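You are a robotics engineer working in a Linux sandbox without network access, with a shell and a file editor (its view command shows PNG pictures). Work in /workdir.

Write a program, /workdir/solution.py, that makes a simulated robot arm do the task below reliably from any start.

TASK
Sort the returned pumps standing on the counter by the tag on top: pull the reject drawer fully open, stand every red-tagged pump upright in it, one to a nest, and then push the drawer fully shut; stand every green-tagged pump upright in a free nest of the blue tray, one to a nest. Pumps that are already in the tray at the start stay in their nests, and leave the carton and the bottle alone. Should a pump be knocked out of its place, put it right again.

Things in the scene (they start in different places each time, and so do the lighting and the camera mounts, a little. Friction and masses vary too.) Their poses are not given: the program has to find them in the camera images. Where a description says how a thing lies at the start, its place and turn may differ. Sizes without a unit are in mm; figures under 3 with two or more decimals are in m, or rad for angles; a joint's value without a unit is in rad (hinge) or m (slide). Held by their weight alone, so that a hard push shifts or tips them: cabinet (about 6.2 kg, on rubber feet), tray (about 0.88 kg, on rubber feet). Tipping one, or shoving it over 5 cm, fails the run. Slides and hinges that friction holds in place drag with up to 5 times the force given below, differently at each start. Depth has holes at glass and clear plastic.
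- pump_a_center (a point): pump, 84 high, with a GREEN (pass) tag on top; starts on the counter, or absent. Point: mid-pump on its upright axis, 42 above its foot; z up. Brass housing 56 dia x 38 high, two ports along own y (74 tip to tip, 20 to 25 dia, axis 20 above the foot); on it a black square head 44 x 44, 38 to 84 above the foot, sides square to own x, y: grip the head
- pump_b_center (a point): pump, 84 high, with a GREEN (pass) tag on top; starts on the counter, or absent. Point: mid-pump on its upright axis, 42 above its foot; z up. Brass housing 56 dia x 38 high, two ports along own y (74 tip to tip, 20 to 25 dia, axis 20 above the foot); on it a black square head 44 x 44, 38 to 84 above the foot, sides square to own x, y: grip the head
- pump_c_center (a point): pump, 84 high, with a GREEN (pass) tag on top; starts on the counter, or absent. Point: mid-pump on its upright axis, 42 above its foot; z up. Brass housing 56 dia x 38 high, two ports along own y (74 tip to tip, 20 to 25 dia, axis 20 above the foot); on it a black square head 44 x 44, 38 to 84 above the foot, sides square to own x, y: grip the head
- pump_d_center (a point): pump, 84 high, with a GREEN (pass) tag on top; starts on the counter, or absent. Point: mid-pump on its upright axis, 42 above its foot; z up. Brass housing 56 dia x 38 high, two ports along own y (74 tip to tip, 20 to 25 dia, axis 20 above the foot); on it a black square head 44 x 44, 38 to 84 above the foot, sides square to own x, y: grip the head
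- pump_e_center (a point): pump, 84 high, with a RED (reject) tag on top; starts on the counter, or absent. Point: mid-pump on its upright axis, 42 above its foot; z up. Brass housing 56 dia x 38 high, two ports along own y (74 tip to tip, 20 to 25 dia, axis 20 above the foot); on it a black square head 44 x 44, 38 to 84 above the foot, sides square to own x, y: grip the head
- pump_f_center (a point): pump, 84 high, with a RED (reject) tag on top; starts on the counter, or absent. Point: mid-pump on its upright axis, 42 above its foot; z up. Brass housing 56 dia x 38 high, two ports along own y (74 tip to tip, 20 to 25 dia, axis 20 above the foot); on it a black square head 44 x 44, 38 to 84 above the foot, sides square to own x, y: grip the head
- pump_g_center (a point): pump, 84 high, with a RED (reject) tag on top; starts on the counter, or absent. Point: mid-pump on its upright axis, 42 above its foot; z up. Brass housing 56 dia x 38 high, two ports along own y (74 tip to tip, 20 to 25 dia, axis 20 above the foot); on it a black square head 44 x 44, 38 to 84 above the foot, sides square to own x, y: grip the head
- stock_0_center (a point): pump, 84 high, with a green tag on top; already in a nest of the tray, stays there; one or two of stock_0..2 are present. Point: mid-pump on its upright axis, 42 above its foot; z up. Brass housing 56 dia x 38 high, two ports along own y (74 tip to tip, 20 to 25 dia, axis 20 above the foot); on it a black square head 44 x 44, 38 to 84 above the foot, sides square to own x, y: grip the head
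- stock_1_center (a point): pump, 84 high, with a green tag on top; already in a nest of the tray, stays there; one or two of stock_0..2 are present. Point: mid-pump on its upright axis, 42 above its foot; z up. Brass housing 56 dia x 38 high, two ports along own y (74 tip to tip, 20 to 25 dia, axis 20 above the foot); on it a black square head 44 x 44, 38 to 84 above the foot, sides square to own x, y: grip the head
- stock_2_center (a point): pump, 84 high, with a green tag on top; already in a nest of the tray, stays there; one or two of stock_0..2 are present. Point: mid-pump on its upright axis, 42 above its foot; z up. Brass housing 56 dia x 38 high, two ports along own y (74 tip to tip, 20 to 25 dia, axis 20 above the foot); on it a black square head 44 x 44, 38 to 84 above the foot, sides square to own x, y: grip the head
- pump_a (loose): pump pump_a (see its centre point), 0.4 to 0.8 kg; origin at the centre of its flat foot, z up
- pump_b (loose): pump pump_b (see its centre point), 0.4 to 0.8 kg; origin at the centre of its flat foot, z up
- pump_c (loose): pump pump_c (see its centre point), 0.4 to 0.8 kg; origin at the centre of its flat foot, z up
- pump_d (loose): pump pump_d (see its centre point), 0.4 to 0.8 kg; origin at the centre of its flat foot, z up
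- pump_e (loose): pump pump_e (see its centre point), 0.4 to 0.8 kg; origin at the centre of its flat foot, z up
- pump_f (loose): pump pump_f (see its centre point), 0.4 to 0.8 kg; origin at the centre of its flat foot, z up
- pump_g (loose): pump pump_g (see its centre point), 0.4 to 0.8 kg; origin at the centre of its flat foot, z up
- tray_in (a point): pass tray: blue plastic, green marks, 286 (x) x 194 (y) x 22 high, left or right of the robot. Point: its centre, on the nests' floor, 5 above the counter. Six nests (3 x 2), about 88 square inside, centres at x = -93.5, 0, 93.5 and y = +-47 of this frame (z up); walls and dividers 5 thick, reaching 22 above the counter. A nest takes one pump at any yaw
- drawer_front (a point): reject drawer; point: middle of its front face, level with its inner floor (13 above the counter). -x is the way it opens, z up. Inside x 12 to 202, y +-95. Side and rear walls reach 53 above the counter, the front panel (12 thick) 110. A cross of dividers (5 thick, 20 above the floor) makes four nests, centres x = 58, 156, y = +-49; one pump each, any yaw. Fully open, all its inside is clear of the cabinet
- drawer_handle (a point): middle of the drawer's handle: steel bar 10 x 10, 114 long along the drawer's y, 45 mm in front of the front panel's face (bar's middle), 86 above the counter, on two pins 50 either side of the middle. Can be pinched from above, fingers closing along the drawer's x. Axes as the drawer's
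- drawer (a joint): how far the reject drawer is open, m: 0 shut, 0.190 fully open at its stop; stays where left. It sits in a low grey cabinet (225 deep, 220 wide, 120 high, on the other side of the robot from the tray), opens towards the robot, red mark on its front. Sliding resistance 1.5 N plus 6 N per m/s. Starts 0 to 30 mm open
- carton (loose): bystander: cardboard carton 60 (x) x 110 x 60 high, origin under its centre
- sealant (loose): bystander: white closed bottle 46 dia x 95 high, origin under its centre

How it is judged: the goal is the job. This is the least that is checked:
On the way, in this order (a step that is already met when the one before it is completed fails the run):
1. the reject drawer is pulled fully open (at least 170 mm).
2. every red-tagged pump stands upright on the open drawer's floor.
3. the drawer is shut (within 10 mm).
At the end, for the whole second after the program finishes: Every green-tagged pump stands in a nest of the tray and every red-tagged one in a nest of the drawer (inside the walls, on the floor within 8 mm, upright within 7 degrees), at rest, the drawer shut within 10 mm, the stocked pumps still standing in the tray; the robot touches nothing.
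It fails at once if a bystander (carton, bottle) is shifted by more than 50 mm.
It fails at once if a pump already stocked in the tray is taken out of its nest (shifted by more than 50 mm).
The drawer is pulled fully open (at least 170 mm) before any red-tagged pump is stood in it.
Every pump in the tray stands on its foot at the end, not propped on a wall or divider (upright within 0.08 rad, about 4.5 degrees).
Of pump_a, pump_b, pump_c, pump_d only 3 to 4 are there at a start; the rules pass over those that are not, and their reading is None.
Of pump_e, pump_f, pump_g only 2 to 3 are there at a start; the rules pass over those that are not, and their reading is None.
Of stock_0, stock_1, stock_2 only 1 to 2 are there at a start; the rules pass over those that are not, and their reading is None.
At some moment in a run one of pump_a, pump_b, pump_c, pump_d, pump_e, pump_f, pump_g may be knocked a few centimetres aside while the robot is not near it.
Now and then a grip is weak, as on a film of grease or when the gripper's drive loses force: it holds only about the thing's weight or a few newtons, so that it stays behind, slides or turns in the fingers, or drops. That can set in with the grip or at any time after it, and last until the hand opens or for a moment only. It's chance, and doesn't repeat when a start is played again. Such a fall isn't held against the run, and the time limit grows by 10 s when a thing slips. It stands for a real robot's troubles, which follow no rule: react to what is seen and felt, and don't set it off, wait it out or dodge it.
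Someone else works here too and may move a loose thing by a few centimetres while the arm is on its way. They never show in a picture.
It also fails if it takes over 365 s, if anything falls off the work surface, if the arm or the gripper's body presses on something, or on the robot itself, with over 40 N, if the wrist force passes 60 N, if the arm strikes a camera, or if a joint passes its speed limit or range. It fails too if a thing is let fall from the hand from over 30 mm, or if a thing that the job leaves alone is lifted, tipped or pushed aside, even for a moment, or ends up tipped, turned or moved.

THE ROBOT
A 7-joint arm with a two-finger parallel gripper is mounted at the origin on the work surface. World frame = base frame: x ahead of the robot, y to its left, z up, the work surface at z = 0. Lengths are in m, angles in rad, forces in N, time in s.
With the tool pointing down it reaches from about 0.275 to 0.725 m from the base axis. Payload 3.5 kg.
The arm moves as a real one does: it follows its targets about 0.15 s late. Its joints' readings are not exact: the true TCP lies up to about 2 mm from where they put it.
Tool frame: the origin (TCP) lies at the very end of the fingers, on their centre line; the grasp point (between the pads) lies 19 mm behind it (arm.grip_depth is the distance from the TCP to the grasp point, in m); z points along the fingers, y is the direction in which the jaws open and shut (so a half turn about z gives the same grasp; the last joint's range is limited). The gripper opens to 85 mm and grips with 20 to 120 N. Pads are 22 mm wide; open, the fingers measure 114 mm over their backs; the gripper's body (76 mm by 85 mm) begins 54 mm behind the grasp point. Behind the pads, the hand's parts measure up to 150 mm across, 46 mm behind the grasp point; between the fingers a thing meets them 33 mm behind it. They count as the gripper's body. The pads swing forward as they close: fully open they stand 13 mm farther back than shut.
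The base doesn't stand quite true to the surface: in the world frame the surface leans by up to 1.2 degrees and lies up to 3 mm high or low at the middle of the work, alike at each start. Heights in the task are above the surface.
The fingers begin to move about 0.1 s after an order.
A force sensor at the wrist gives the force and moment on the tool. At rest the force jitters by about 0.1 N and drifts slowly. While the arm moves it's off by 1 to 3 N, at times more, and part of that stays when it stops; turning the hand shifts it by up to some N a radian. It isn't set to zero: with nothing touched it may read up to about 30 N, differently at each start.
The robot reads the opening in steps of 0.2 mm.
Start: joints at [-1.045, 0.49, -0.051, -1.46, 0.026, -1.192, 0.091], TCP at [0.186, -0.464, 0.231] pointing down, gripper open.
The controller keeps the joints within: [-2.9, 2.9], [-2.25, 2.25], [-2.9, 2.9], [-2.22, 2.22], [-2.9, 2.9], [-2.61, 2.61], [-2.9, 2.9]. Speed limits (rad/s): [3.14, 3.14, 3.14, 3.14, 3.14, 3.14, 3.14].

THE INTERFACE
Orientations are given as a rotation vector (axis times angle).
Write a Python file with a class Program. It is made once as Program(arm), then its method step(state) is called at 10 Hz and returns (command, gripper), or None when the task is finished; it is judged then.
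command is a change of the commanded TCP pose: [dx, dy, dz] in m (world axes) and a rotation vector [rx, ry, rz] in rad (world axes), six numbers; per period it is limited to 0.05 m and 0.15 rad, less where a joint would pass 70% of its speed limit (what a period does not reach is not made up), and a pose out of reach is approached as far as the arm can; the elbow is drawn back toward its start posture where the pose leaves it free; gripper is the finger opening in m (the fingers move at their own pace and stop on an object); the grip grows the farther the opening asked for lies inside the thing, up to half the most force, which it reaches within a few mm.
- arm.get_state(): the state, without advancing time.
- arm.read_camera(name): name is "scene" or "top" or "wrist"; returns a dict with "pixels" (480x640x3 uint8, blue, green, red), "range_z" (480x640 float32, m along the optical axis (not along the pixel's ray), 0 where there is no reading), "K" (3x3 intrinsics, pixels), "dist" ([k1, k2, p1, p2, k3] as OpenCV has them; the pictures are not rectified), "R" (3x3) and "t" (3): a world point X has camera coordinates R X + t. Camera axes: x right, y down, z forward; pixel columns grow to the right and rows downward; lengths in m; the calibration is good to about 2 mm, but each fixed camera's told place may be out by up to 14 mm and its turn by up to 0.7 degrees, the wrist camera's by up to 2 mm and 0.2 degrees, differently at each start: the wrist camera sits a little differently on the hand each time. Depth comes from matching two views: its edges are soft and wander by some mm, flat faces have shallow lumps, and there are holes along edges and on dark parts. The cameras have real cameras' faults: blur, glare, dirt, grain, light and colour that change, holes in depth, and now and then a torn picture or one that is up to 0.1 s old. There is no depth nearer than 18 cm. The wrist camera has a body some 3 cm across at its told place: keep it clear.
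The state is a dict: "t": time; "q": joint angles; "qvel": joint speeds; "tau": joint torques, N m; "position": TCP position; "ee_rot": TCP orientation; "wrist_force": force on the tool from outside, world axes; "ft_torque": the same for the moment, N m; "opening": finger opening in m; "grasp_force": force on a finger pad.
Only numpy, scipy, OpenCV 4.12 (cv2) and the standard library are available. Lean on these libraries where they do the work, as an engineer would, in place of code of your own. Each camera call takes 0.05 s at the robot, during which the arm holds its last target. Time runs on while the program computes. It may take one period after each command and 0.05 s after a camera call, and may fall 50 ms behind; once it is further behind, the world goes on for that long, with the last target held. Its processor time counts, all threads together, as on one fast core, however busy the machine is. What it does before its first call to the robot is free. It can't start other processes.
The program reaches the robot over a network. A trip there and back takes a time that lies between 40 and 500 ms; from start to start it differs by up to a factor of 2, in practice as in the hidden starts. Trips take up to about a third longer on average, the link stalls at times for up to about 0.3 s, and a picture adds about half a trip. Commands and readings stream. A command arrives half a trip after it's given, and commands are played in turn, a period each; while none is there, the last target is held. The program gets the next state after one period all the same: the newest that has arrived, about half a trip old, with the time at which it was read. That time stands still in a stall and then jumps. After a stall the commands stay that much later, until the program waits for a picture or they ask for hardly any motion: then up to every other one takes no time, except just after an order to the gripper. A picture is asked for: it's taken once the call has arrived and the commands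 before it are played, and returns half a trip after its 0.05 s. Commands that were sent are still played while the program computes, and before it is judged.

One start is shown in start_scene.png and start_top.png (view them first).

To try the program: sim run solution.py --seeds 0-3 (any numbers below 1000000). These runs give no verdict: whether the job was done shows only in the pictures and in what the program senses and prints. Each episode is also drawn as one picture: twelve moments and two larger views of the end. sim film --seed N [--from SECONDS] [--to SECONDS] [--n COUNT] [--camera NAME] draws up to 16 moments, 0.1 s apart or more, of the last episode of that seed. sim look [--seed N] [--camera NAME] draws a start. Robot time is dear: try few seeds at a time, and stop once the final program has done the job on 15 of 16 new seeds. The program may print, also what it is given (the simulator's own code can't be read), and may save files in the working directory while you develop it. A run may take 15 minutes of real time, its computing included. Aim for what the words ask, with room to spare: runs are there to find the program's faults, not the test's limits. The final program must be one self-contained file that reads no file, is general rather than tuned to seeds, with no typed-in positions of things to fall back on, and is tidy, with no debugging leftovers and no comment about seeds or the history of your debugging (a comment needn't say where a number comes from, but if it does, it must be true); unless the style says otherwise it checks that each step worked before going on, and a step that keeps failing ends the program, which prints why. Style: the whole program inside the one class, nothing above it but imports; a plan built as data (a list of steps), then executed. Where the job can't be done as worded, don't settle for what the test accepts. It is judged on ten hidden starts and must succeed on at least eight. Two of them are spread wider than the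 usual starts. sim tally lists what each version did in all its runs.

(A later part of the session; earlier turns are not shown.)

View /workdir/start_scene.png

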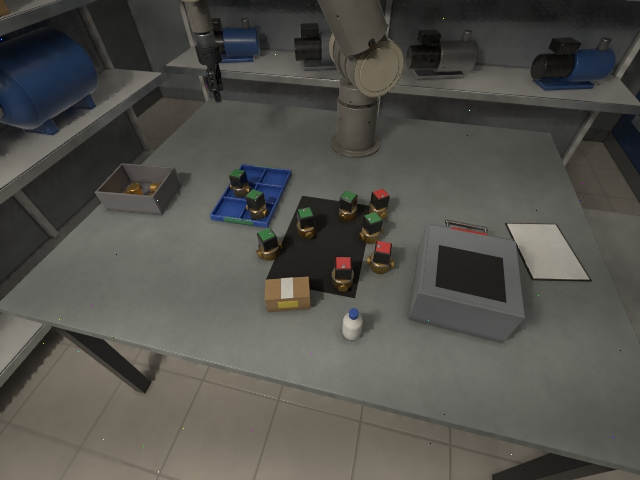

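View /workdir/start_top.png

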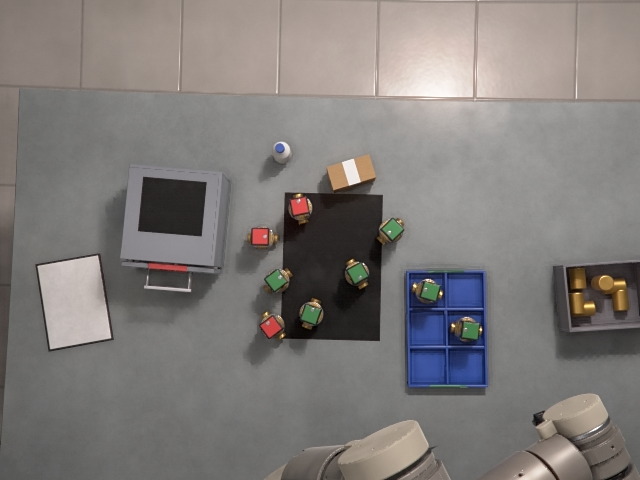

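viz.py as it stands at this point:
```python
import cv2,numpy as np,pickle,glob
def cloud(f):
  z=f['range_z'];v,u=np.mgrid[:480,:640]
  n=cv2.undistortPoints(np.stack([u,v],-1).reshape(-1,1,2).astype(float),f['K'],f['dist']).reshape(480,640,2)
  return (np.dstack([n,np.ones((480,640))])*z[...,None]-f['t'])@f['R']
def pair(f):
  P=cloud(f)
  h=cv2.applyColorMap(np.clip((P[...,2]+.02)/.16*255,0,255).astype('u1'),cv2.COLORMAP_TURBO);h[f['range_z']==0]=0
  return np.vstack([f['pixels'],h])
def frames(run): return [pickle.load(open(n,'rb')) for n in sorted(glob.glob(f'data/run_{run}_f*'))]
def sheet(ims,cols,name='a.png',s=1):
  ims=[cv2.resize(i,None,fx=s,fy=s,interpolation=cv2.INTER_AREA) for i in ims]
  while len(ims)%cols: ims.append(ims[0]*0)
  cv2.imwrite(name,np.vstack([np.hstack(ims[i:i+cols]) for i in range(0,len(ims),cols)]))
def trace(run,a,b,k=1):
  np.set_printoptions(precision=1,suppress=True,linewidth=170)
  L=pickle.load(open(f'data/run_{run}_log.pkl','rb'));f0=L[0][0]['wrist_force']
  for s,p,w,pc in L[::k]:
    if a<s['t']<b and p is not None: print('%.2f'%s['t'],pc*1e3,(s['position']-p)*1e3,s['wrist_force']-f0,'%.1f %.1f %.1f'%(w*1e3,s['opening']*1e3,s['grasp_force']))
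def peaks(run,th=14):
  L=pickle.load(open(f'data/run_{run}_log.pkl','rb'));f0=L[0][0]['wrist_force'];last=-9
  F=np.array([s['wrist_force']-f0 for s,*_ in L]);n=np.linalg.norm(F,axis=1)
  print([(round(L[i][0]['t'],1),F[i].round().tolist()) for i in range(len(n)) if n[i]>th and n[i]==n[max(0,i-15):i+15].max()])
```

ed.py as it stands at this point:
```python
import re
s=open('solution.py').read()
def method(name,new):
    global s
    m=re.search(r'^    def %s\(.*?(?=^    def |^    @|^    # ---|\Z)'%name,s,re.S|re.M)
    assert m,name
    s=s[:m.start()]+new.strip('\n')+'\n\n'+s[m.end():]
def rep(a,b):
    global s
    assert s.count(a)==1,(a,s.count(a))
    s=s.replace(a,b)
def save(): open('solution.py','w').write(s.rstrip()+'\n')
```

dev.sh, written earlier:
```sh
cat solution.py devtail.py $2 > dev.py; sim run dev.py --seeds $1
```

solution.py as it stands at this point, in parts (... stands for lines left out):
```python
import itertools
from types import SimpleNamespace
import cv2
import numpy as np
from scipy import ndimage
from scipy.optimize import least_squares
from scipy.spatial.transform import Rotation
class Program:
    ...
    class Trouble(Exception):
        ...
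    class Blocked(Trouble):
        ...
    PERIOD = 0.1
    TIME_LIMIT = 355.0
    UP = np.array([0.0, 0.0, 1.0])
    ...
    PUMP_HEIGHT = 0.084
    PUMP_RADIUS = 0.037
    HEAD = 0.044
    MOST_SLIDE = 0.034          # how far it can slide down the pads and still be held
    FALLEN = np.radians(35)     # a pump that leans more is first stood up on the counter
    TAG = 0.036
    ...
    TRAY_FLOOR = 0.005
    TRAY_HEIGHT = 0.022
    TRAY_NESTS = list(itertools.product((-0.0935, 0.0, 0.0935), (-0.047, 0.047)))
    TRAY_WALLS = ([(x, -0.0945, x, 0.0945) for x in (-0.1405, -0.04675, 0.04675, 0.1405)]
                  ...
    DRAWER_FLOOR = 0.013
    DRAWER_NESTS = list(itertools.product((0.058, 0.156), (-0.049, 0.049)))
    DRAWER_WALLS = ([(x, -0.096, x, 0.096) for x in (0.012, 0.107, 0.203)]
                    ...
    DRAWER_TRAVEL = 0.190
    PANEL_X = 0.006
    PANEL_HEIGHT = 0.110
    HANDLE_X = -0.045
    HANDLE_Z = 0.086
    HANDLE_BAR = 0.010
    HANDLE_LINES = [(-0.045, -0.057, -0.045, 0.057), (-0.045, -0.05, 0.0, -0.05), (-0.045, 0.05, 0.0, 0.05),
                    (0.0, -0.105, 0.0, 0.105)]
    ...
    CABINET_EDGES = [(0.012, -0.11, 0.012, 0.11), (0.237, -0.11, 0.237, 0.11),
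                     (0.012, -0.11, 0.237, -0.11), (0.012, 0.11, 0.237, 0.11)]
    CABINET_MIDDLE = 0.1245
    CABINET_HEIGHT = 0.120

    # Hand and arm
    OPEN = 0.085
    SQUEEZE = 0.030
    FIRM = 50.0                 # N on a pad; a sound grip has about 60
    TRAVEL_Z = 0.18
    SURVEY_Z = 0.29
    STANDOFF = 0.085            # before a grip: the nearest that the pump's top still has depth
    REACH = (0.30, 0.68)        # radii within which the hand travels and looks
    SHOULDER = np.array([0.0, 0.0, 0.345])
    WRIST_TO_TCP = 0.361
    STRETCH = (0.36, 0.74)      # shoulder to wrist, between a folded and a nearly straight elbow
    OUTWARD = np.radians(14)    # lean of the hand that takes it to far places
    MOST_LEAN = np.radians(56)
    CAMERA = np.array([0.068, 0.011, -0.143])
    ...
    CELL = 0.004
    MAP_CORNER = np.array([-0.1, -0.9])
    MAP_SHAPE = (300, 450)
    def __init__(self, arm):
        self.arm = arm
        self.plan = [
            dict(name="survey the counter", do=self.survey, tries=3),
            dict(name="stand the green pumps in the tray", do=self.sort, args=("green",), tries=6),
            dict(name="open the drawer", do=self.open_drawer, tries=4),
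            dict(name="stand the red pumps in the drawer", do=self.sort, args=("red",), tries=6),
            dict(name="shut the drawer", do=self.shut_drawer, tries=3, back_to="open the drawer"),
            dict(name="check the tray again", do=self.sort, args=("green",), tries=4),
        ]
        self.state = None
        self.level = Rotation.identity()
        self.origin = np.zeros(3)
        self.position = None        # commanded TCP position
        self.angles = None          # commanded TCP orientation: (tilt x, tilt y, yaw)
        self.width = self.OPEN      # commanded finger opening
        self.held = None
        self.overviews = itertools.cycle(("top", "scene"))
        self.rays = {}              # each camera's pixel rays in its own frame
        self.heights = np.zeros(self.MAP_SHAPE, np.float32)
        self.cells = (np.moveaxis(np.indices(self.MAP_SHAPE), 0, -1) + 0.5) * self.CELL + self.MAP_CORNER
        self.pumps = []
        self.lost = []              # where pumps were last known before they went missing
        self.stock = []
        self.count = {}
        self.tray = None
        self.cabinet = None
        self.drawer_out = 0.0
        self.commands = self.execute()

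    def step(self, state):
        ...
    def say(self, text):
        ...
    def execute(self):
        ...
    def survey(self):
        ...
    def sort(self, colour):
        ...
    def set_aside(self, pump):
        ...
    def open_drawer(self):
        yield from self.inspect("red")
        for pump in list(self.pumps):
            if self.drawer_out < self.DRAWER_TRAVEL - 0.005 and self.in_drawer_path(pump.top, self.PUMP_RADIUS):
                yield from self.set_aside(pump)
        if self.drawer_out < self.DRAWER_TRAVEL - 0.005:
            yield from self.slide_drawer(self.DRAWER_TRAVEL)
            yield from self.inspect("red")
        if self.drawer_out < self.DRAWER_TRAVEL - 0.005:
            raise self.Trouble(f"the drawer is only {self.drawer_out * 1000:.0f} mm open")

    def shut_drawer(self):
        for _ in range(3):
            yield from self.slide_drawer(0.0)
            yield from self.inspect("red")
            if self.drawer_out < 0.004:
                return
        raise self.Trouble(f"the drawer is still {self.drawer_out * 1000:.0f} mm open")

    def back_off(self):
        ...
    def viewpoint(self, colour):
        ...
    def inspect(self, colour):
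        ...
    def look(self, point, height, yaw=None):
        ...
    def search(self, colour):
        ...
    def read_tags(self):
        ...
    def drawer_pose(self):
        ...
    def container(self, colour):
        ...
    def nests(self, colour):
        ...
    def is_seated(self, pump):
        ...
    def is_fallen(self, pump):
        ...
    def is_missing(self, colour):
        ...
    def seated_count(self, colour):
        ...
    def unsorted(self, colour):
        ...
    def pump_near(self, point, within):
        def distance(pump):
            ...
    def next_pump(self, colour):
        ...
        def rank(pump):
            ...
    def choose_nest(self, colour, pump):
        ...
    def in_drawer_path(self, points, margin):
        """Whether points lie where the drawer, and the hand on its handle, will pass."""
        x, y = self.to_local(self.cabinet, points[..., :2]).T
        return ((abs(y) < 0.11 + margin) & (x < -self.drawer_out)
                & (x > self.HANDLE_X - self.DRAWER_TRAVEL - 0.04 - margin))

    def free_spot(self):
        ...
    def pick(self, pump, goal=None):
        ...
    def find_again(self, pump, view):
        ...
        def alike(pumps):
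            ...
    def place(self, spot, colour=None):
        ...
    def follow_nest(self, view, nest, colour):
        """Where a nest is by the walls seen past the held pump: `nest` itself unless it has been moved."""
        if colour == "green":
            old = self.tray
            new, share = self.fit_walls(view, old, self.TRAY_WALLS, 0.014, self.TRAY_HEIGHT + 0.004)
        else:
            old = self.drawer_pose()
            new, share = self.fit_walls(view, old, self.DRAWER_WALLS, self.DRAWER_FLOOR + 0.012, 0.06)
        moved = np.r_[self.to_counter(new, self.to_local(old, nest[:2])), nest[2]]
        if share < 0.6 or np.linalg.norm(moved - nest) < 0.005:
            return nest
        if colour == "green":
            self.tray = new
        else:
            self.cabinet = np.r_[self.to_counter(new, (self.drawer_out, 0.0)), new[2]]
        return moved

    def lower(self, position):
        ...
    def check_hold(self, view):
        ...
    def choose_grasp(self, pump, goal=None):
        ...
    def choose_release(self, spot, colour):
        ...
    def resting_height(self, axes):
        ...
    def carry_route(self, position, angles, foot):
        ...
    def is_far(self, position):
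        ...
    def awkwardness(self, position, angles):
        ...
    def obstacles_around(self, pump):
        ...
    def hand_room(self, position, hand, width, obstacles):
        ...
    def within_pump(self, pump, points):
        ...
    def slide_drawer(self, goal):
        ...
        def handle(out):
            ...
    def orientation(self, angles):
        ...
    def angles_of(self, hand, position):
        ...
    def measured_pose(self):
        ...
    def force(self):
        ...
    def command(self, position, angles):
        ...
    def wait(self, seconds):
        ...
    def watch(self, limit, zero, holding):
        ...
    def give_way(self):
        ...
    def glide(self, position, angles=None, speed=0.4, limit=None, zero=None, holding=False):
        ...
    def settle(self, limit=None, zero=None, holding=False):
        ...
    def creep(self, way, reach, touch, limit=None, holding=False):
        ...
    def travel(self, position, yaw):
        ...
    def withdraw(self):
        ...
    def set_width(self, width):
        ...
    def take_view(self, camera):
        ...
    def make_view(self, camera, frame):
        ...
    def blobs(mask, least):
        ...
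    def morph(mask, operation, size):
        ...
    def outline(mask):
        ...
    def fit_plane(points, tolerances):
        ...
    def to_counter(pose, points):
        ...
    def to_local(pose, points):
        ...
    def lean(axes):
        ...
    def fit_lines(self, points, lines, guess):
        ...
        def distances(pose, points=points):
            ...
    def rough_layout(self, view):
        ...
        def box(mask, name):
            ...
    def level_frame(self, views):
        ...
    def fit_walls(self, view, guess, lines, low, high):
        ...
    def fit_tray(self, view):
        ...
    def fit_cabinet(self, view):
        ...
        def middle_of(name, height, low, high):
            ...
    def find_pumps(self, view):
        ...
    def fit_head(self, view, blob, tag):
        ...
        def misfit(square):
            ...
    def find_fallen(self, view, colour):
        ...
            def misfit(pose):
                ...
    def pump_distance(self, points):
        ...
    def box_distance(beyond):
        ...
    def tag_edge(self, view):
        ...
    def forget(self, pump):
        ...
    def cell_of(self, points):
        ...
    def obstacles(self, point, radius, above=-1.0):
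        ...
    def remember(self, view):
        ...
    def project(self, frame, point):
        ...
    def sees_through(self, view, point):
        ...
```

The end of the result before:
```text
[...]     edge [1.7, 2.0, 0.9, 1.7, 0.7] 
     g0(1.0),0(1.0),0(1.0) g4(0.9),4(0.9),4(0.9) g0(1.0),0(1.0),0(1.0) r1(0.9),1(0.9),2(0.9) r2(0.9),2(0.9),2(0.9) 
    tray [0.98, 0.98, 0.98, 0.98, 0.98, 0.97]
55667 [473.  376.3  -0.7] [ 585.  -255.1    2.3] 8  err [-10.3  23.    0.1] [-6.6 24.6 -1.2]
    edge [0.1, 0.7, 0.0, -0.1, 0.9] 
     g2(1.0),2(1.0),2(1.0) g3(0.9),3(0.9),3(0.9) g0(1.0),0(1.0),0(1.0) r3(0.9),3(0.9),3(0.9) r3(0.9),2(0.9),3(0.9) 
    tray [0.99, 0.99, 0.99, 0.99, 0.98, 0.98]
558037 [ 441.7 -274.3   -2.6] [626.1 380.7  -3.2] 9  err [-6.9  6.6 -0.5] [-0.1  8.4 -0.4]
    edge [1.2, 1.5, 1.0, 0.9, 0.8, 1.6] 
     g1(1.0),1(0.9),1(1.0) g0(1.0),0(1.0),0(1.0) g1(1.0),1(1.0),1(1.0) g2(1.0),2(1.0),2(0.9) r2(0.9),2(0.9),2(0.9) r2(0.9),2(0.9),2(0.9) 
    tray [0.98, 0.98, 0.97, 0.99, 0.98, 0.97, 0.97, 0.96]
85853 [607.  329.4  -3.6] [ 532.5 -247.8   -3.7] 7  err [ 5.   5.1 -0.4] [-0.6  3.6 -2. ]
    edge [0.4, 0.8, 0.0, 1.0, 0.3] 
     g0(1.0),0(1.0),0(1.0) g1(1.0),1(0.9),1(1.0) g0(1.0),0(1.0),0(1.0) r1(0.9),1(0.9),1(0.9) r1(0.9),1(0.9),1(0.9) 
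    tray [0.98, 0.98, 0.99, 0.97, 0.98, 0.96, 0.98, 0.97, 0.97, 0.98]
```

```bash
cd /workdir; sed -i 's/np.linalg.norm(moved - nest) < 0.005/np.linalg.norm(moved - nest) < 0.006/' solution.py; rm data/run_17790* data/run_227227*
cat > sum.sh <<'E'
grep -v -e ' edge ' -e ' walls ' -e gripped -e 'done:' -e drawn out.txt | awk '/\] tray/{l=$0;next} /\] cab/{c=$0;next} /all pumps|giving/{print c; print l} {print}'; grep ' edge ' out.txt | tr -d " \n'" | sed 's/edge//g'; echo
E
sh dev.sh 8,9,11,12 > out.txt; sh sum.sh; grep -A1 -B1 walls out.txt | grep -B1 -A1 'walls' | grep walls | tr -s ' \n' ' '
```

```text
seed 8: stopped at 139.98 s: joint 7 passed its speed limit (139.98 s, 0.62 s of it while the program computed)
  peaks (forces smoothed over 0.04 s; joint_speed as a share of its limit): {'wrist_N': 38.99, 'joint_speed': 2.0}; upsets: ['pump_f knocked at 17.2 s', 'cabinet was moved 16 mm at 136.8 s']
  printed:
    data/run_17790
    [ 14.6 s] pumps: {'green': 5, 'red': 2}, of which 2 in the tray
    [126.5 s] red (0.9 0.8 1.4|0.0) (0.7 -0.3 1.2|0.0)
    [138.9 s] trouble (shut the drawer): something holds the hand off its course
seed 9: ran (178.36 s, 0.88 s of it while the program computed)
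  peaks (forces smoothed over 0.04 s; joint_speed as a share of its limit): {'wrist_N': 18.67, 'joint_speed': 0.46}; upsets: ['pump_g knocked at 43.2 s', 'pump_e was moved 22 mm at 58.5 s']
  printed:
    data/run_227227
    [ 12.2 s] pumps: {'green': 4, 'red': 3}, of which 1 in the tray
    [140.4 s] the pump may have slid in the fingers; feeling for the floor
    [155.3 s] red (1.0 -2.3 0.5|0.0) (0.3 -1.3 0.4|0.0) (0.4 -0.7 0.3|0.0)
    [172.6 s] cab [ 530.  -351.     1.8] out -1.3
    [176.5 s] tray [516.1 365.6   2.8] (0.7 -0.6 1.0|0.0) (1.9 -0.0 1.4|0.0) (1.9 0.1 0.9|0.0)
    [176.5 s] all pumps are sorted and the drawer is shut
seed 11: ran (140.12 s, 0.8 s of it while the program computed)
  peaks (forces smoothed over 0.04 s; joint_speed as a share of its limit): {'wrist_N': 16.44, 'joint_speed': 0.4}; upsets: ['pump_e knocked at 25.6 s']
  printed:
    data/run_352780
    [ 10.8 s] pumps: {'green': 5, 'red': 2}, of which 2 in the tray
    [118.9 s] red (1.5 -0.1 2.3|0.0) (1.3 -0.6 2.0|0.0)
    [135.3 s] cab [663.2 201.   -3.2] out -0.9
    [138.5 s] tray [ 528.9 -358.5   -2.4] (-0.2 -1.5 1.4|0.0) (0.4 -1.8 1.4|0.0) (1.4 -1.3 1.3|0.0)
    [138.5 s] all pumps are sorted and the drawer is shut
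seed 12: ran (200.16 s, 1.13 s of it while the program computed)
  peaks (forces smoothed over 0.04 s; joint_speed as a share of its limit): {'wrist_N': 18.12, 'joint_speed': 0.47}; upsets: ['pump_b knocked at 16.7 s']
  printed:
    data/run_220533
    [  9.6 s] pumps: {'green': 5, 'red': 2}, of which 1 in the tray
    [ 18.4 s] trouble (stand the green pumps in the tray): the grip has only 47 N
    [ 29.1 s] trouble (stand the green pumps in the tray): the grip has only 27 N
    [177.3 s] red (-0.3 0.1 0.6|0.0) (-0.3 0.8 0.6|0.0)
    [194.6 s] cab [ 573.6 -287.1   -2.3] out -1.3
    [198.2 s] tray [412.8 364.7  -2.8] (1.3 2.0 0.9|0.0) (0.3 0.4 0.7|0.0) (2.1 1.9 0.7|0.0) (1.4 0.9 0.7|0.0)
    [198.2 s] all pumps are sorted and the drawer is shut
4 run
[-0.1,0.5][0.2,0.4][-0.1,0.3][-0.2,0.8][1.8,2.5][-0.4,0.0][1.5,1.9][1.3,1.7][-0.3,0.4][2.6,3.3][None,-0.1][0.5,1.3][0.8,2.7][1.9,2.4][-0.1,0.3][1.1,0.6][-1.0,-1.0,-0.2,1.3][-2.1,-0.7][-1.0,-0.1][-0.4,0.6][0.8,1.9][0.1,0.7]
 walls -0.3 -0.3 -0.3 0.97 walls 0.9 0.9 -0.1 0.97 walls -0.3 1.0 0.1 0.97 walls -0.6 -1.8 0.0 0.95 walls -2.0 0.3 -0.0 0.91 walls -2.4 -0.2 -0.2 0.89 walls -1.1 -1.3 0.0 0.98 walls 1.4 0.8 -0.1 0.97 walls -0.3 0.4 0.1 0.98 walls -0.5 0.3 -0.2 0.97 walls -1.2 0.5 -0.2 0.96 walls -2.8 -0.0 -0.2 0.90 walls -2.9 -0.3 0.2 0.93 walls -2.9 -1.7 0.8 0.90 walls -2.8 0.8 -0.2 0.98 walls 0.2 0.1 0.0 0.97 walls -0.0 0.3 0.1 0.96 walls 0.2 0.3 -0.1 0.97 walls 3.0 -0.9 -0.2 0.97 walls -1.5 -0.3 0.1 0.94 walls -1.7 -1.3 0.3 0.88 walls 2.1 -0.8 -0.0 0.99 walls -0.1 1.2 0.2 0.98 walls -0.3 1.1 -0.0 0.97 walls -0.5 -0.2 0.0 0.98 walls -0.6 -0.2 0.1 0.97 walls -0.7 -1.9 0.1 0.98 walls -2.2 0.3 -0.3 0.89 walls -2.7 0.0 0.0 0.90 walls -2.0 -1.5 -0.1 0.99
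```

```bash
cd /workdir; python3 -c "
from viz import *
from scipy.spatial.transform import Rotation as Ro
np.set_printoptions(precision=2,suppress=True,linewidth=200)
L=pickle.load(open('data/run_17790_log.pkl','rb'));f0=L[0][0]['wrist_force'];R0=None
for s,p,w,pc in L:
  if s['t']>135.5:
    R=Ro.from_rotvec(s['ee_rot']);R0=R0 or R
    print('%.2f'%s['t'],pc*1e3,(s['position']-p)*1e3,s['wrist_force']-f0,s['ft_torque'],np.degrees((R*R0.inv()).as_rotvec()),s['qvel'][6].round(2),w,s['opening'].__round__(4),round(s['grasp_force']))
"; sim film --seed 8 --from 136.4 --to 140 --n 8 --camera wrist
```

```text
135.57 [531.33 343.03  72.  ] [-37.05  -1.11  -1.53] [-2.67  3.56  5.65] [0.05 1.2  0.02] [0. 0. 0.] -0.03 0.011 0.011 3
135.64 [536.32 343.19  72.  ] [-37.2   -1.11  -1.6 ] [-2.43  3.52  5.73] [0.05 1.21 0.01] [-0.    0.01  0.  ] -0.03 0.011 0.011 3
135.76 [540.94 343.34  72.  ] [-34.45  -1.02  -1.7 ] [-3.04  3.21  4.23] [0.05 1.19 0.02] [-0.01  0.01  0.  ] -0.03 0.011 0.011 3
135.87 [545.14 343.48  72.  ] [-32.09  -0.94  -1.78] [-2.59  3.95  5.51] [0.04 1.18 0.01] [-0.01  0.02  0.01] -0.03 0.011 0.011 3
135.95 [548.89 343.6   72.  ] [-30.99  -0.9   -1.86] [-2.66  4.04  5.83] [0.05 1.19 0.03] [-0.01  0.03  0.01] -0.02 0.011 0.011 3
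136.05 [552.16 343.71  72.  ] [-28.68  -0.84  -1.94] [-2.5   4.02  5.31] [0.05 1.18 0.01] [-0.01  0.03  0.01] -0.02 0.011 0.011 3
136.13 [554.91 343.8   72.  ] [-27.03  -0.78  -2.01] [-3.19  3.74  4.39] [0.05 1.15 0.01] [-0.01  0.04  0.01] -0.02 0.011 0.011 3
136.26 [557.11 343.88  72.  ] [-23.06  -0.64  -2.09] [-2.09  3.32  4.96] [0.06 1.18 0.01] [-0.01  0.04  0.01] -0.02 0.011 0.011 3
136.34 [558.72 343.93  72.  ] [-20.9   -0.57  -2.16] [-2.47  3.36  4.79] [0.07 1.18 0.01] [-0.02  0.04  0.02] -0.02 0.011 0.011 3
136.43 [559.72 343.96  72.  ] [-18.07  -0.49  -2.23] [-2.31  3.96  5.73] [0.04 1.15 0.02] [-0.02  0.05  0.02] -0.02 0.011 0.011 3
136.56 [560.05 343.97  72.  ] [-13.8   -0.34  -2.31] [-2.12  3.69  4.91] [0.05 1.15 0.03] [-0.02  0.05  0.02] -0.01 0.011 0.011 3
136.67 [560.05 343.97  72.  ] [-10.41  -0.24  -2.37] [-1.46  3.44  4.37] [0.06 1.12 0.03] [-0.02  0.06  0.02] -0.01 0.011 0.011 3
136.76 [560.05 343.97  72.  ] [-8.01 -0.14 -2.39] [-1.91  4.15  5.34] [0.06 1.15 0.01] [-0.02  0.05  0.02] -0.01 0.011 0.011 3
136.85 [560.05 343.97  72.  ] [-6.13 -0.09 -2.47] [-2.32  3.61  5.05] [0.13 1.02 0.03] [-0.02  0.06  0.03] -0.01 0.011 0.011 894
136.96 [560.05 343.97  72.  ] [-4.3  -0.02 -2.4 ] [-2.12  3.25  4.53] [0.06 1.09 0.03] [-0.01  0.03  0.03] 0.0 0.011 0.011 922
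137.06 [560.05 343.97  72.  ] [-3.44 -0.   -2.4 ] [-2.    3.29  4.11] [0.08 1.07 0.03] [-0.01  0.03  0.03] -0.0 0.011 0.011 915
137.14 [560.05 343.97  72.  ] [-3.16  0.02 -2.38] [-1.99  3.61  4.24] [0.06 1.08 0.01] [-0.01  0.03  0.03] -0.0 0.011 0.011 914
137.27 [560.05 343.97  72.  ] [-3.08  0.01 -2.39] [-1.9   3.39  4.47] [0.04 1.08 0.01] [-0.02  0.04  0.05] 0.0 0.011 0.011 914
137.35 [560.05 343.97  72.  ] [-3.02  0.03 -2.39] [-2.01  3.4   4.59] [ 0.04  1.08 -0.  ] [-0.02  0.03  0.05] 0.0 0.011 0.011 914
137.44 [560.05 343.97  72.  ] [-2.97  0.02 -2.39] [-2.04  3.5   4.71] [0.05 1.09 0.  ] [-0.02  0.03  0.05] 0.0 0.011 0.011 914
137.57 [560.05 343.97  72.  ] [-2.93  0.02 -2.4 ] [-2.   3.1  4.9] [ 0.02  1.09 -0.02] [-0.02  0.03  0.05] -0.0 0.011 0.011 914
137.64 [560.05 343.97  72.  ] [-2.89  0.03 -2.4 ] [-2.14  3.31  5.01] [ 0.03  1.09 -0.02] [-0.02  0.03  0.05] 0.0 0.011 0.011 914
137.75 [560.05 343.97  72.  ] [-2.85  0.02 -2.41] [-1.89  3.34  5.07] [ 0.02  1.1  -0.03] [-0.02  0.02  0.05] -0.0 0.011 0.011 914
137.85 [560.05 343.97  72.  ] [-2.8   0.03 -2.4 ] [-2.05  3.35  4.98] [-0.    1.11 -0.02] [-0.02  0.02  0.06] 0.01 0.011 0.011 914
137.96 [557.3  344.02  69.58] [-0. -0. -0.] [-1.85  3.2   5.3 ] [-0.01  1.11 -0.01] [-0.02  0.02  0.06] 0.0 0.011 0.011 914
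138.07 [557.3  344.02  69.58] [0.04 0.01 0.  ] [-1.97  3.2   5.2 ] [-0.    1.1  -0.02] [-0.02  0.02  0.05] 0.0 0.011 0.011 914
138.16 [557.3  344.02  69.58] [ 0.07  0.01 -0.01] [-1.81  3.16  5.43] [-0.01  1.11 -0.03] [-0.02  0.02  0.05] 0.0 0.011 0.011 914
138.22 [557.3  344.02  69.58] [ 0.1   0.01 -0.  ] [-1.86  3.05  5.33] [-0.02  1.08  0.01] [-0.02  0.01  0.04] 0.0 0.011 0.011 914
138.36 [557.3  344.02  69.58] [ 0.06 -0.   -0.05] [0.37 4.28 7.03] [0.22 0.71 0.03] [-0.02  0.    0.04] 0.0 0.011 0.011 913
138.43 [557.3  344.02  69.58] [ 0.06 -0.02 -0.06] [1.33 5.04 7.61] [0.34 0.53 0.04] [-0.02 -0.    0.03] 0.0 0.011 0.011 913
138.56 [557.3  344.02  69.58] [ 0.05 -0.03 -0.07] [1.57 5.35 8.  ] [0.4  0.46 0.05] [-0.02 -0.    0.03] 0.0 0.011 0.011 913
138.66 [557.3  344.02  69.58] [ 0.04 -0.03 -0.08] [1.95 5.14 8.28] [0.35 0.41 0.05] [-0.02 -0.    0.03] 0.0 0.011 0.011 913
138.75 [557.3  344.02  69.58] [ 0.04 -0.03 -0.09] [1.78 5.13 8.65] [0.33 0.44 0.05] [-0.02 -0.    0.03] 0.0 0.011 0.011 913
picture: /workdir/pics/part_1_8.png
```

```bash
cd /workdir; python3 - <<'E'
from ed import *
method('slide_drawer','''
    def pull_drawer(self):
        """Takes the handle between the fingers and pulls until the drawer's stop is felt."""
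        start, end = self.handle_point(self.drawer_out), self.handle_point(self.DRAWER_TRAVEL)
        self.width = 0.032
        yield from self.go_to_handle(start, end, self.cabinet[2] + np.copysign(np.pi / 2, start[1]))
        yield from self.set_width(self.HANDLE_BAR - 0.004)
        if abs(self.state["opening"] - self.HANDLE_BAR) > 0.003:
            raise self.Trouble("the fingers missed the handle")
        # With a little play the rails guide the drawer, and the stiff arm cannot strain against them.
        self.width = self.HANDLE_BAR + 0.001
        yield from self.slide_to_stop(end)
        self.drawer_out = self.DRAWER_TRAVEL
        yield from self.set_width(0.030)
        yield from self.withdraw()

    def push_drawer(self):
        """Pushes the handle with the edges of both pads until the drawer is felt to be shut."""
        touch = (self.HANDLE_BAR + self.PAD) / 2
        start, end = self.handle_point(self.drawer_out + touch + 0.012), self.handle_point(touch)
        self.width = 0.05
        yield from self.go_to_handle(start, end, self.cabinet[2])
        yield from self.slide_to_stop(end)
        self.drawer_out = 0.0
        yield from self.glide(self.handle_point(touch + 0.012), speed=0.1)
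        yield from self.withdraw()

    def handle_point(self, out):
        """The TCP's place with the fingertips just below the bar of a drawer that is `out` far open."""
        return np.r_[self.to_counter(self.cabinet, (self.HANDLE_X - out, 0.0)), self.HANDLE_Z - 0.014]

    def go_to_handle(self, start, end, yaw):
        """Comes down to `start`, leaning as suits the whole stroke, if the handle is still where it was."""
        leans = [np.array([lean * np.sin(yaw), -lean * np.cos(yaw), yaw]) for lean in (0.0, self.OUTWARD, -self.OUTWARD)]
        angles = min(leans, key=lambda angles: self.awkwardness(start, angles) + self.awkwardness(end, angles))
        yield from self.glide(start + 0.07 * self.UP, angles)
        yield from self.settle()
        seen, share = self.fit_walls(self.take_view("wrist"), self.drawer_pose(), self.HANDLE_LINES,
                                     self.HANDLE_Z, self.HANDLE_Z + 0.008)
        shift = self.to_counter(seen, (self.HANDLE_X, 0.0)) - self.handle_point(self.drawer_out)[:2]
        if share > 0.6 and np.linalg.norm(shift) > 0.007:
            raise self.Trouble("the handle is no longer where it was seen")
        yield from self.glide(start, speed=0.1, limit=15.0)
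        yield from self.settle(limit=15.0)

    def slide_to_stop(self, end):
        way = (end - self.position) / np.linalg.norm(end - self.position)
        guard = dict(limit=20.0, zero=self.force())
        yield from self.glide(end - 0.005 * way, speed=0.07, **guard)
        yield from self.settle(**guard)
        yield from self.creep(way, 0.014, 6.0, limit=20.0)
''')
rep("self.slide_drawer(self.DRAWER_TRAVEL)","self.pull_drawer()")
rep("self.slide_drawer(0.0)","self.push_drawer()")
rep('''    SQUEEZE = 0.030
''','''    PAD = 0.022
    SQUEEZE = 0.030
''')
rep('''args=("green",), tries=6''','''args=("green",), tries=8''')
rep('''args=("red",), tries=6''','''args=("red",), tries=8''')
rep("self.DRAWER_TRAVEL - 0.04 - margin","self.DRAWER_TRAVEL - 0.05 - margin")
save()
E
rm data/run_17790*; sh dev.sh 8,13,14,15 > out.txt; sh sum.sh; python3 -c "
from viz import *
import re
for r in re.findall(r'run_(\d+)',open('out.txt').read()): peaks(r)
L=pickle.load(open('data/run_17790_log.pkl','rb'));T=L[-1][0]['t'];trace(17790,T-12,T-5,2)"
```

```text
seed 8: ran (150.25 s, 0.63 s of it while the program computed)
  peaks (forces smoothed over 0.04 s; joint_speed as a share of its limit): {'wrist_N': 17.96, 'joint_speed': 0.44}; upsets: ['pump_f knocked at 17.2 s']
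  printed:
    data/run_17790
    [ 14.3 s] pumps: {'green': 5, 'red': 2}, of which 2 in the tray
    [128.2 s] red (0.3 2.4 1.5|0.0) (-0.6 0.2 1.2|0.0)
    [144.8 s] cab [608.8 345.8   1.9] out -0.8
    [148.4 s] tray [ 467.1 -353.6   -1. ] (-0.1 -1.3 0.7|0.0) (0.9 -0.4 1.0|0.0) (1.0 -0.7 0.7|0.0)
    [148.4 s] all pumps are sorted and the drawer is shut
seed 13: ran (229.64 s, 1.31 s of it while the program computed)
  peaks (forces smoothed over 0.04 s; joint_speed as a share of its limit): {'wrist_N': 22.57, 'joint_speed': 0.41}; upsets: ['pump_e was moved 32 mm at 13.0 s', 'pump_a knocked at 53.4 s']
  printed:
    data/run_142426
    [  9.8 s] pumps: {'green': 4, 'red': 3}, of which 1 in the tray
    [ 81.9 s] trouble (open the drawer): something holds the hand off its course
    [159.1 s] red (0.5 -2.1 0.1|0.0) (-0.3 -1.6 0.0|0.0) (1.5 -1.1 -0.0|0.0)
    [170.7 s] trouble (shut the drawer): something holds the hand off its course
    [175.7 s] trouble (open the drawer): the red pump is no longer where it was
    [187.1 s] trouble (open the drawer): the hand met 20 N
    [211.1 s] red (-0.5 -2.0 0.0|0.0) (0.5 -1.9 -0.1|0.0) (-0.4 -1.1 -0.1|0.0)
    [222.9 s] trouble (shut the drawer): something holds the hand off its course
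    [227.7 s] trouble (open the drawer): the red pump is no longer where it was
    [225.9 s] cab [ 611.5 -272.    -1.5] out 8.2
    [ 65.8 s] tray [512.1 328.9  -3.9] (1.6 -1.2 1.4|0.0) (6.2 4.0 0.7|0.0) (2.4 -0.9 1.0|0.0)
    [228.2 s] giving up, cannot open the drawer: the red pump is no longer where it was
seed 14: ran (196.98 s, 1.12 s of it while the program computed)
  peaks (forces smoothed over 0.04 s; joint_speed as a share of its limit): {'wrist_N': 16.2, 'joint_speed': 0.35}; upsets: ['pump_f knocked at 52.5 s']
  printed:
    data/run_293684
    [ 12.7 s] pumps: {'green': 5, 'red': 3}, of which 1 in the tray
    [175.7 s] red (-0.4 -0.1 0.7|0.0) (0.4 0.4 0.9|0.0) (0.2 1.1 0.7|0.0)
    [191.6 s] cab [ 545.2 -272.7    2.3] out -1.0
    [195.2 s] tray [418.9 389.4   1.5] (-0.1 1.0 1.3|0.0) (1.2 0.6 1.2|0.0) (2.1 1.0 0.9|0.0) (1.0 0.2 1.0|0.0)
    [195.2 s] all pumps are sorted and the drawer is shut
seed 15: ran (170.61 s, 0.74 s of it while the program computed)
  peaks (forces smoothed over 0.04 s; joint_speed as a share of its limit): {'wrist_N': 22.18, 'joint_speed': 0.41}; upsets: ['pump_f knocked at 37.6 s']
  printed:
    data/run_82710
    [ 12.2 s] pumps: {'green': 6, 'red': 2}, of which 2 in the tray
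    [150.0 s] red (0.3 2.5 1.4|0.0) (0.0 2.4 1.3|0.0)
    [165.4 s] cab [574.5 396.1  -3.2] out -0.9
    [168.9 s] tray [ 577.6 -287.1   -1.3] (0.0 1.5 1.8|0.0) (-0.7 2.2 2.1|0.0) (-0.9 1.6 2.2|0.0) (-0.5 2.0 2.1|0.0)
    [168.9 s] all pumps are sorted and the drawer is shut
4 run
[0.5,0.8][1.4,1.6][0.3,0.5][1.1,1.7][0.5,2.0][0.6,1.1][0.4,1.1][0.2,1.2][1.4,1.7][-0.1,0.8][0.8,1.7][-0.1,0.7][0.8,1.9][-2.8,0.3][-0.3,0.7][-2.2,0.4][-1.3,1.2][-0.2,1.0][-0.2,0.2][0.8,1.6][-0.2,-0.4][0.6,0.8][0.4,0.7][-0.8,0.8]
[(48.9, [-1.0, 4.0, 16.0]), (85.5, [20.0, 3.0, -7.0]), (142.4, [-14.0, -3.0, 5.0])]
[(43.6, [-6.0, -2.0, 18.0]), (54.3, [-3.0, 3.0, 15.0]), (62.9, [-5.0, -2.0, 15.0]), (97.2, [19.0, -2.0, -14.0]), (186.8, [-18.0, 7.0, 5.0]), (206.3, [16.0, 5.0, -4.0])]
[(22.8, [-1.0, 4.0, 34.0]), (32.2, [-4.0, -1.0, 14.0]), (84.2, [0.0, 4.0, 27.0]), (93.9, [-4.0, -2.0, 14.0]), (125.4, [-0.0, 5.0, 28.0]), (172.5, [-2.0, 3.0, 14.0]), (188.8, [-12.0, 3.0, 10.0])]
[(107.7, [16.0, -2.0, -9.0]), (119.6, [-1.0, 1.0, 16.0]), (163.1, [-17.0, -0.0, 16.0])]
136.58 [543.9 343.2  72. ] [-3.  -0.5 -2.3] [-2.4  0.5  5.2] 50.0 50.1 2.7
136.78 [543.9 343.2  72. ] [-2.2 -0.5 -2.3] [-2.4  0.6  5.2] 50.0 50.1 2.7
136.98 [543.9 343.2  72. ] [-2.1 -0.6 -2.3] [-2.4  0.3  5.1] 50.0 50.1 2.7
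137.17 [543.9 343.2  72. ] [-1.9 -0.5 -2.4] [-2.2  0.1  5.3] 50.0 50.1 2.7
137.38 [543.9 343.2  72. ] [-1.7 -0.5 -2.4] [-2.3 -0.1  5.5] 50.0 50.1 2.7
137.59 [543.9 343.2  72. ] [-1.6 -0.5 -2.5] [-2.3 -0.2  5.2] 50.0 50.1 2.7
137.78 [543.9 343.2  72. ] [-1.5 -0.5 -2.6] [-2.4 -0.4  5.5] 50.0 50.1 2.7
137.98 [543.9 343.2  72. ] [-1.4 -0.5 -2.6] [-2.3 -0.6  5.7] 50.0 50.1 2.7
138.18 [543.9 343.2  72. ] [-1.3 -0.5 -2.6] [-2.2 -0.9  5.2] 50.0 50.1 2.7
138.38 [543.9 343.2  72. ] [-1.3 -0.6 -3. ] [0.8 0.7 1.4] 50.0 50.1 1.0
138.58 [543.9 343.2  72. ] [-1.2 -0.9 -2. ] [ 0.5 -0.  -1.9] 50.0 50.1 1.1
138.77 [543.9 343.2  72. ] [-1.2 -0.7 -1.3] [-0.9 -1.1 -3.2] 50.0 50.1 1.8
138.98 [543.9 343.2  72. ] [-1.2 -0.6 -1. ] [-2.4 -2.  -4.4] 50.0 50.1 2.5
139.19 [543.9 343.2  72. ] [-1.1 -0.5 -1. ] [-2.2 -1.9 -4.4] 50.0 50.1 2.5
139.39 [543.9 343.2  72. ] [-1.1 -0.5 -1. ] [-2.1 -1.9 -4.6] 50.0 50.1 2.4
139.56 [544.7 343.3  72. ] [-2.  -0.6 -1. ] [-2.  -1.9 -4.6] 50.0 50.1 2.4
139.78 [545.5 343.3  72. ] [-2.8 -0.6 -1. ] [-2.2 -1.9 -4.5] 50.0 50.1 2.5
139.97 [546.3 343.3  72. ] [-3.3 -0.6 -1. ] [-2.6 -1.6 -3.7] 50.0 50.1 2.7
140.18 [547.1 343.4  72. ] [-3.5 -0.6 -0.8] [-2.8 -1.7 -5.5] 50.0 50.1 2.7
140.37 [547.9 343.4  72. ] [-3.3 -0.3  0. ] [-2.3 -1.6 -5.8] 50.0 50.1 2.7
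140.59 [548.7 343.4  72. ] [-3.1 -0.2  0.1] [-2.4 -1.6 -4.7] 50.0 50.1 2.7
140.78 [549.5 343.4  72. ] [-3.1 -0.2  0.1] [-2.4 -1.3 -4.4] 50.0 50.1 2.7
140.99 [550.3 343.5  72. ] [-3.1 -0.2  0.1] [-2.9 -1.6 -4.5] 50.0 50.1 2.7
141.18 [551.1 343.5  72. ] [-3.1 -0.2  0.1] [-2.7 -1.1 -4.5] 50.0 50.1 2.7
141.38 [551.9 343.5  72. ] [-3.1 -0.2  0.1] [-2.5 -1.6 -4.2] 50.0 50.1 2.7
141.59 [552.7 343.5  72. ] [-3.1 -0.2  0.1] [-2.6 -1.3 -4.3] 50.0 50.1 2.7
141.79 [553.5 343.6  72. ] [-3.5 -0.2  0.1] [-4.7 -1.7 -2.5] 50.0 50.1 3.7
141.97 [554.3 343.6  72. ] [-4.3 -0.2  0.1] [-7.7 -2.2 -0.4] 50.0 50.1 5.2
142.18 [550.2 343.5  72. ] [-0.2 -0.1  0. ] [-11.3  -2.7   2.5] 50.0 50.1 7.0
142.38 [539.4 343.1  72. ] [10.7  0.3 -0. ] [-14.   -3.3   5.3] 50.0 50.1 8.5
142.58 [536.9 343.   75.7] [13.1  0.3 -3.9] [-7.7 -1.8  6.9] 50.0 50.1 5.2
142.78 [536.9 343.  100. ] [  6.2  -0.5 -27.8] [ 1.6 -0.6 -0.1] 50.0 50.1 0.0
142.97 [536.9 343.  135. ] [  0.3  -0.1 -61.3] [ 2.9  0.5 -0.2] 50.0 50.1 0.0
143.18 [536.9 343.  166.4] [ -0.8  -2.1 -72.8] [ 2.8 -0.4  0.3] 50.0 50.1 0.0
```

```bash
cd /workdir; python3 -c "
from viz import *
trace(142426,75,82,3);print();trace(142426,165,171,3);print();trace(142426,182,187.4,2);print();trace(293684,22.4,23.2)"
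```

```text
75.29 [ 554.3 -270.3   72. ] [ 7.9  0.1 -0.4] [-1.3  0.1 -1.3] 11.0 11.0 1.1
75.57 [ 542.8 -270.    72. ] [18.1 -0.   0.1] [ 8.3 -2.3 -5.2] 11.0 11.0 3.9
75.85 [ 527.5 -269.5   72. ] [25.4 -0.2  0.1] [ 7.5 -2.9 -5.5] 11.0 11.0 3.8
76.17 [ 509.4 -269.    72. ] [29.5 -0.4  0.1] [ 8.6 -2.9 -6.9] 11.0 11.0 3.8
76.49 [ 489.6 -268.5   72. ] [31.4 -0.4  0.2] [ 8.1 -3.1 -7.6] 11.0 11.0 3.8
76.78 [ 468.9 -267.9   72. ] [33.7 -0.3  0.3] [ 8.5 -2.2 -7. ] 11.0 11.0 3.8
77.08 [ 448.3 -267.3   72. ] [34.1 -0.3  0.5] [ 8.  -1.1 -7.5] 11.0 11.0 3.8
77.38 [ 428.9 -266.7   72. ] [33.6 -0.2  0.6] [ 8.5 -1.  -7.2] 11.0 11.0 3.8
77.65 [ 411.7 -266.2   72. ] [32.6 -0.1  0.8] [ 8.4 -0.7 -7. ] 11.0 11.0 3.8
77.97 [ 397.5 -265.8   72. ] [26.8  0.1  0.9] [ 8.4  1.2 -7.9] 11.0 11.0 3.8
78.28 [ 387.5 -265.5   72. ] [20.8  0.3  1. ] [ 7.9  0.7 -8.4] 11.0 11.0 3.8
78.58 [ 382.6 -265.4   72. ] [13.6  0.5  1.1] [ 8.5  1.1 -7.5] 11.0 11.0 3.8
78.85 [ 382.2 -265.4   72. ] [7.1 0.7 1.1] [ 8.2  1.3 -7.6] 11.0 11.0 3.7
79.19 [ 382.2 -265.4   72. ] [4.2 0.7 1.1] [ 7.9  2.8 -7.4] 11.0 11.0 3.7
79.48 [ 382.2 -265.4   72. ] [3.6 0.7 1.2] [ 7.8  4.  -7.4] 11.0 11.0 3.6
79.79 [ 382.2 -265.4   72. ] [3.3 0.6 1.4] [ 7.7  2.9 -7.3] 11.0 11.0 3.6
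80.08 [ 382.2 -265.4   72. ] [3.1 0.5 1.5] [ 7.8  2.4 -7.6] 11.0 11.0 3.7
80.38 [ 382.2 -265.4   72. ] [2.9 0.5 1.7] [ 7.5  2.  -8.1] 11.0 11.0 3.6
80.67 [ 382.2 -265.4   72. ] [2.9 0.4 1.9] [ 6.   3.  -4.8] 11.0 11.0 3.0
80.98 [ 385.1 -265.1   73.9] [-0.  0.  0.] [ 5.4  3.2 -4.6] 11.0 11.0 2.8
81.28 [ 385.1 -265.1   73.9] [0. 0. 0.] [ 5.1  2.6 -4.7] 11.0 11.0 2.6
81.59 [ 385.1 -265.1   73.9] [0.1 0.1 0.5] [ 3.8  0.4 -3.5] 11.0 11.0 1.8
81.88 [ 385.1 -265.1   73.9] [0.1 0.  0.7] [1.8 1.3 0.5] 15.0 11.0 0.8

165.23 [ 448.1 -267.9   72. ] [-34.1   0.6  -0.2] [-6.7 -1.   9.6] 50.0 50.1 3.9
165.53 [ 468.8 -268.4   72. ] [-35.1   0.6  -0.3] [-6.3 -1.4  9.3] 50.0 50.1 4.0
165.82 [ 488.7 -268.9   72. ] [-34.3   0.5  -0.5] [-7.2 -0.7  9.2] 50.0 50.1 3.9
166.11 [ 506.8 -269.4   72. ] [-33.3   0.4  -0.7] [-6.4 -0.8  9.2] 50.0 50.1 3.9
166.43 [ 522.4 -269.8   72. ] [-28.2   0.2  -0.9] [-6.9 -1.6  9.5] 50.0 50.1 3.9
166.72 [ 534.6 -270.1   72. ] [-23.7   0.1  -1. ] [-7.  -2.3  8.1] 50.0 50.1 3.8
167.03 [ 542.5 -270.3   72. ] [-17.3  -0.1  -1. ] [-7.  -4.4  7.6] 50.0 50.1 3.7
167.33 [ 545.4 -270.4   72. ] [-9.6 -0.2 -1.2] [-7.1 -3.8  7.7] 50.0 50.1 3.7
167.63 [ 545.4 -270.4   72. ] [-4.1 -0.3 -1.3] [-6.5 -4.   7.4] 50.0 50.1 3.7
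167.93 [ 545.4 -270.4   72. ] [-3.1 -0.3 -1.4] [-7.1 -3.8  8.8] 50.0 50.1 3.8
168.22 [ 545.4 -270.4   72. ] [-2.7 -0.2 -1.7] [-6.8 -3.4  8.3] 50.0 50.1 3.7
168.51 [ 545.4 -270.4   72. ] [-2.3 -0.2 -1.8] [-6.6 -3.   8.1] 50.0 50.1 3.7
168.83 [ 545.4 -270.4   72. ] [-2.1  0.1 -2.4] [-4.4 -3.5  5. ] 50.0 50.1 2.5
169.13 [ 545.4 -270.4   72. ] [-2.2  0.5 -2.9] [-4.  -4.2  2.7] 50.0 50.1 2.1
169.43 [ 545.4 -270.4   72. ] [-2.1  0.7 -2.6] [-3.5 -4.5 -0.8] 50.0 50.1 1.8
169.73 [ 545.4 -270.4   72. ] [-2.1  0.7 -2.6] [-3.6 -4.7 -1.6] 50.0 50.1 1.9
170.02 [ 543.2 -269.7   69.4] [-0. -0.  0.] [-3.5 -4.5 -1.7] 50.0 50.1 1.9
170.33 [ 543.2 -269.7   69.4] [-0.   0.3 -0.2] [-2.8 -3.6  2.5] 50.0 50.1 1.5
170.62 [ 543.2 -269.7   69.4] [-0.1  1.1 -0.8] [-0.7 -1.5  1.6] 50.0 50.1 0.7
170.93 [ 543.2 -269.7   69.4] [-0.1  0.9 -0.4] [ 0.6 -0.5 -0. ] 62.1 50.1 0.2

182.05 [ 560.1 -270.5   84.8] [ 0.   0.6 35.5] [ 0.2  0.1 -0.1] 32.0 31.9 0.0
182.22 [ 560.1 -270.5   73.6] [-0.2  0.6 30. ] [0.5 0.7 0.5] 32.0 31.9 0.0
182.45 [ 560.1 -270.5   72. ] [-0.4  0.5 12.2] [-0.2  1.7 -0.4] 32.0 31.9 0.0
182.63 [ 560.1 -270.5   72. ] [-0.5  0.5  2.3] [-0.1 -0.4  0.1] 32.0 31.9 0.0
182.85 [ 560.1 -270.5   72. ] [-0.2  0.2 -0. ] [0.4 0.6 0.1] 32.0 31.9 0.0
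183.01 [ 560.1 -270.5   72. ] [-0.6  0.5 -1.1] [ 0.2  0.2 -0.1] 32.0 31.9 0.0
183.25 [ 560.1 -270.5   72. ] [-0.4  0.3 -0.5] [-0.1  0.5  0.4] 32.0 31.9 0.0
183.44 [ 560.1 -270.5   72. ] [-0.3  0.4 -0.2] [0.1 0.5 0.4] 6.0 31.9 0.0
183.63 [ 560.1 -270.5   72. ] [-0.3  0.4 -0.2] [0.1 0.6 0.2] 6.0 31.9 0.0
183.84 [ 560.1 -270.5   72. ] [-0.3  0.3 -0.1] [0.2 0.5 0.1] 6.0 16.3 0.0
184.03 [ 560.1 -270.5   72. ] [-0.7  0.3  0.1] [-3.   2.   4.5] 6.0 8.3 60.2
184.24 [ 559.8 -270.5   72. ] [-0.4  0.3  0. ] [-4.3  2.5  5.9] 11.0 8.3 60.4
184.43 [ 557.1 -270.4   72. ] [2.3 0.2 0. ] [-4.2  2.6  5.7] 11.0 8.3 60.3
184.51 [ 552.1 -270.2   72. ] [7.3 0.1 0. ] [-4.2  2.6  5.8] 11.0 8.3 60.3
184.85 [ 545. -270.   72.] [14.2 -0.  -0.2] [-0.   0.7  0.1] 11.0 11.0 0.0
185.02 [ 536.1 -269.8   72. ] [22.7 -0.3 -0.1] [ 3.  -0.3 -1.4] 11.0 11.0 1.5
185.23 [ 525.7 -269.5   72. ] [30.3 -0.5 -0.1] [ 8.1 -2.5 -4.8] 11.0 11.0 3.8
185.40 [ 514.  -269.1   72. ] [36.6 -0.7 -0.1] [ 7.7 -2.5 -6. ] 11.0 11.0 3.8
185.64 [ 501.4 -268.7   72. ] [39.2 -0.8 -0.1] [ 7.8 -2.7 -6.5] 11.0 11.0 3.8
185.83 [ 488.2 -268.4   72. ] [42.8 -0.9 -0.1] [ 8.1 -2.8 -7.5] 11.0 11.0 3.8
186.04 [ 474.6 -268.    72. ] [44.7 -0.9 -0. ] [ 8.2 -3.1 -7.6] 11.0 11.0 3.8
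186.24 [ 513.8 -268.6   72.2] [-6.8  0.2  0.1] [ 8.6 -1.5 -8. ] 11.0 11.0 3.8
186.44 [ 513.8 -268.6   72.2] [-19.6   0.7   0.2] [ 9.2 -2.6 -8.2] 11.0 11.0 3.9
186.65 [ 513.8 -268.6   72.2] [-33.2   1.2   0.6] [ 1.5  1.4 -3.3] 11.0 11.0 1.5
186.85 [ 513.8 -268.6   72.2] [-12.2   0.2   1. ] [-5.7  5.4  6. ] 11.0 11.0 3.4
187.03 [ 513.8 -268.6   72.2] [-1.7 -0.7  0.5] [0.7 0.7 0.1] 11.0 11.0 0.0
187.23 [ 513.8 -268.6   72.2] [-1.5 -0.7  0.5] [-2.1 -0.2  1.9] 19.0 11.0 1.4

22.48 [687.3  75.4  47.2] [-0.5  0.7  0. ] [ 0.2  0.3 -0.1] 30.0 68.0 0.0
22.60 [687.3  75.4  47.2] [-0.8  0.7 -0.5] [ 0.4  0.1 -0.5] 30.0 63.3 0.0
22.70 [687.3  75.4  47.2] [-0.9  0.7 -0.6] [ 0.5  0.2 -0.1] 30.0 48.8 0.0
22.80 [687.3  75.4  47.2] [-0.7  0.4 -0.3] [-0.8  4.3 34.4] 30.0 43.3 68.1
22.89 [687.3  75.4  47.2] [-0.7  0.6 -0.3] [0.3 0.7 3.5] 30.0 43.3 64.0
23.00 [687.3  75.4  47.2] [-0.7  0.6 -0.3] [0.9 0.8 3.4] 30.0 43.3 64.0
23.09 [687.3  75.4  47.2] [-0.7  0.6 -0.3] [0.7 0.7 5.6] 30.0 43.3 64.1
```

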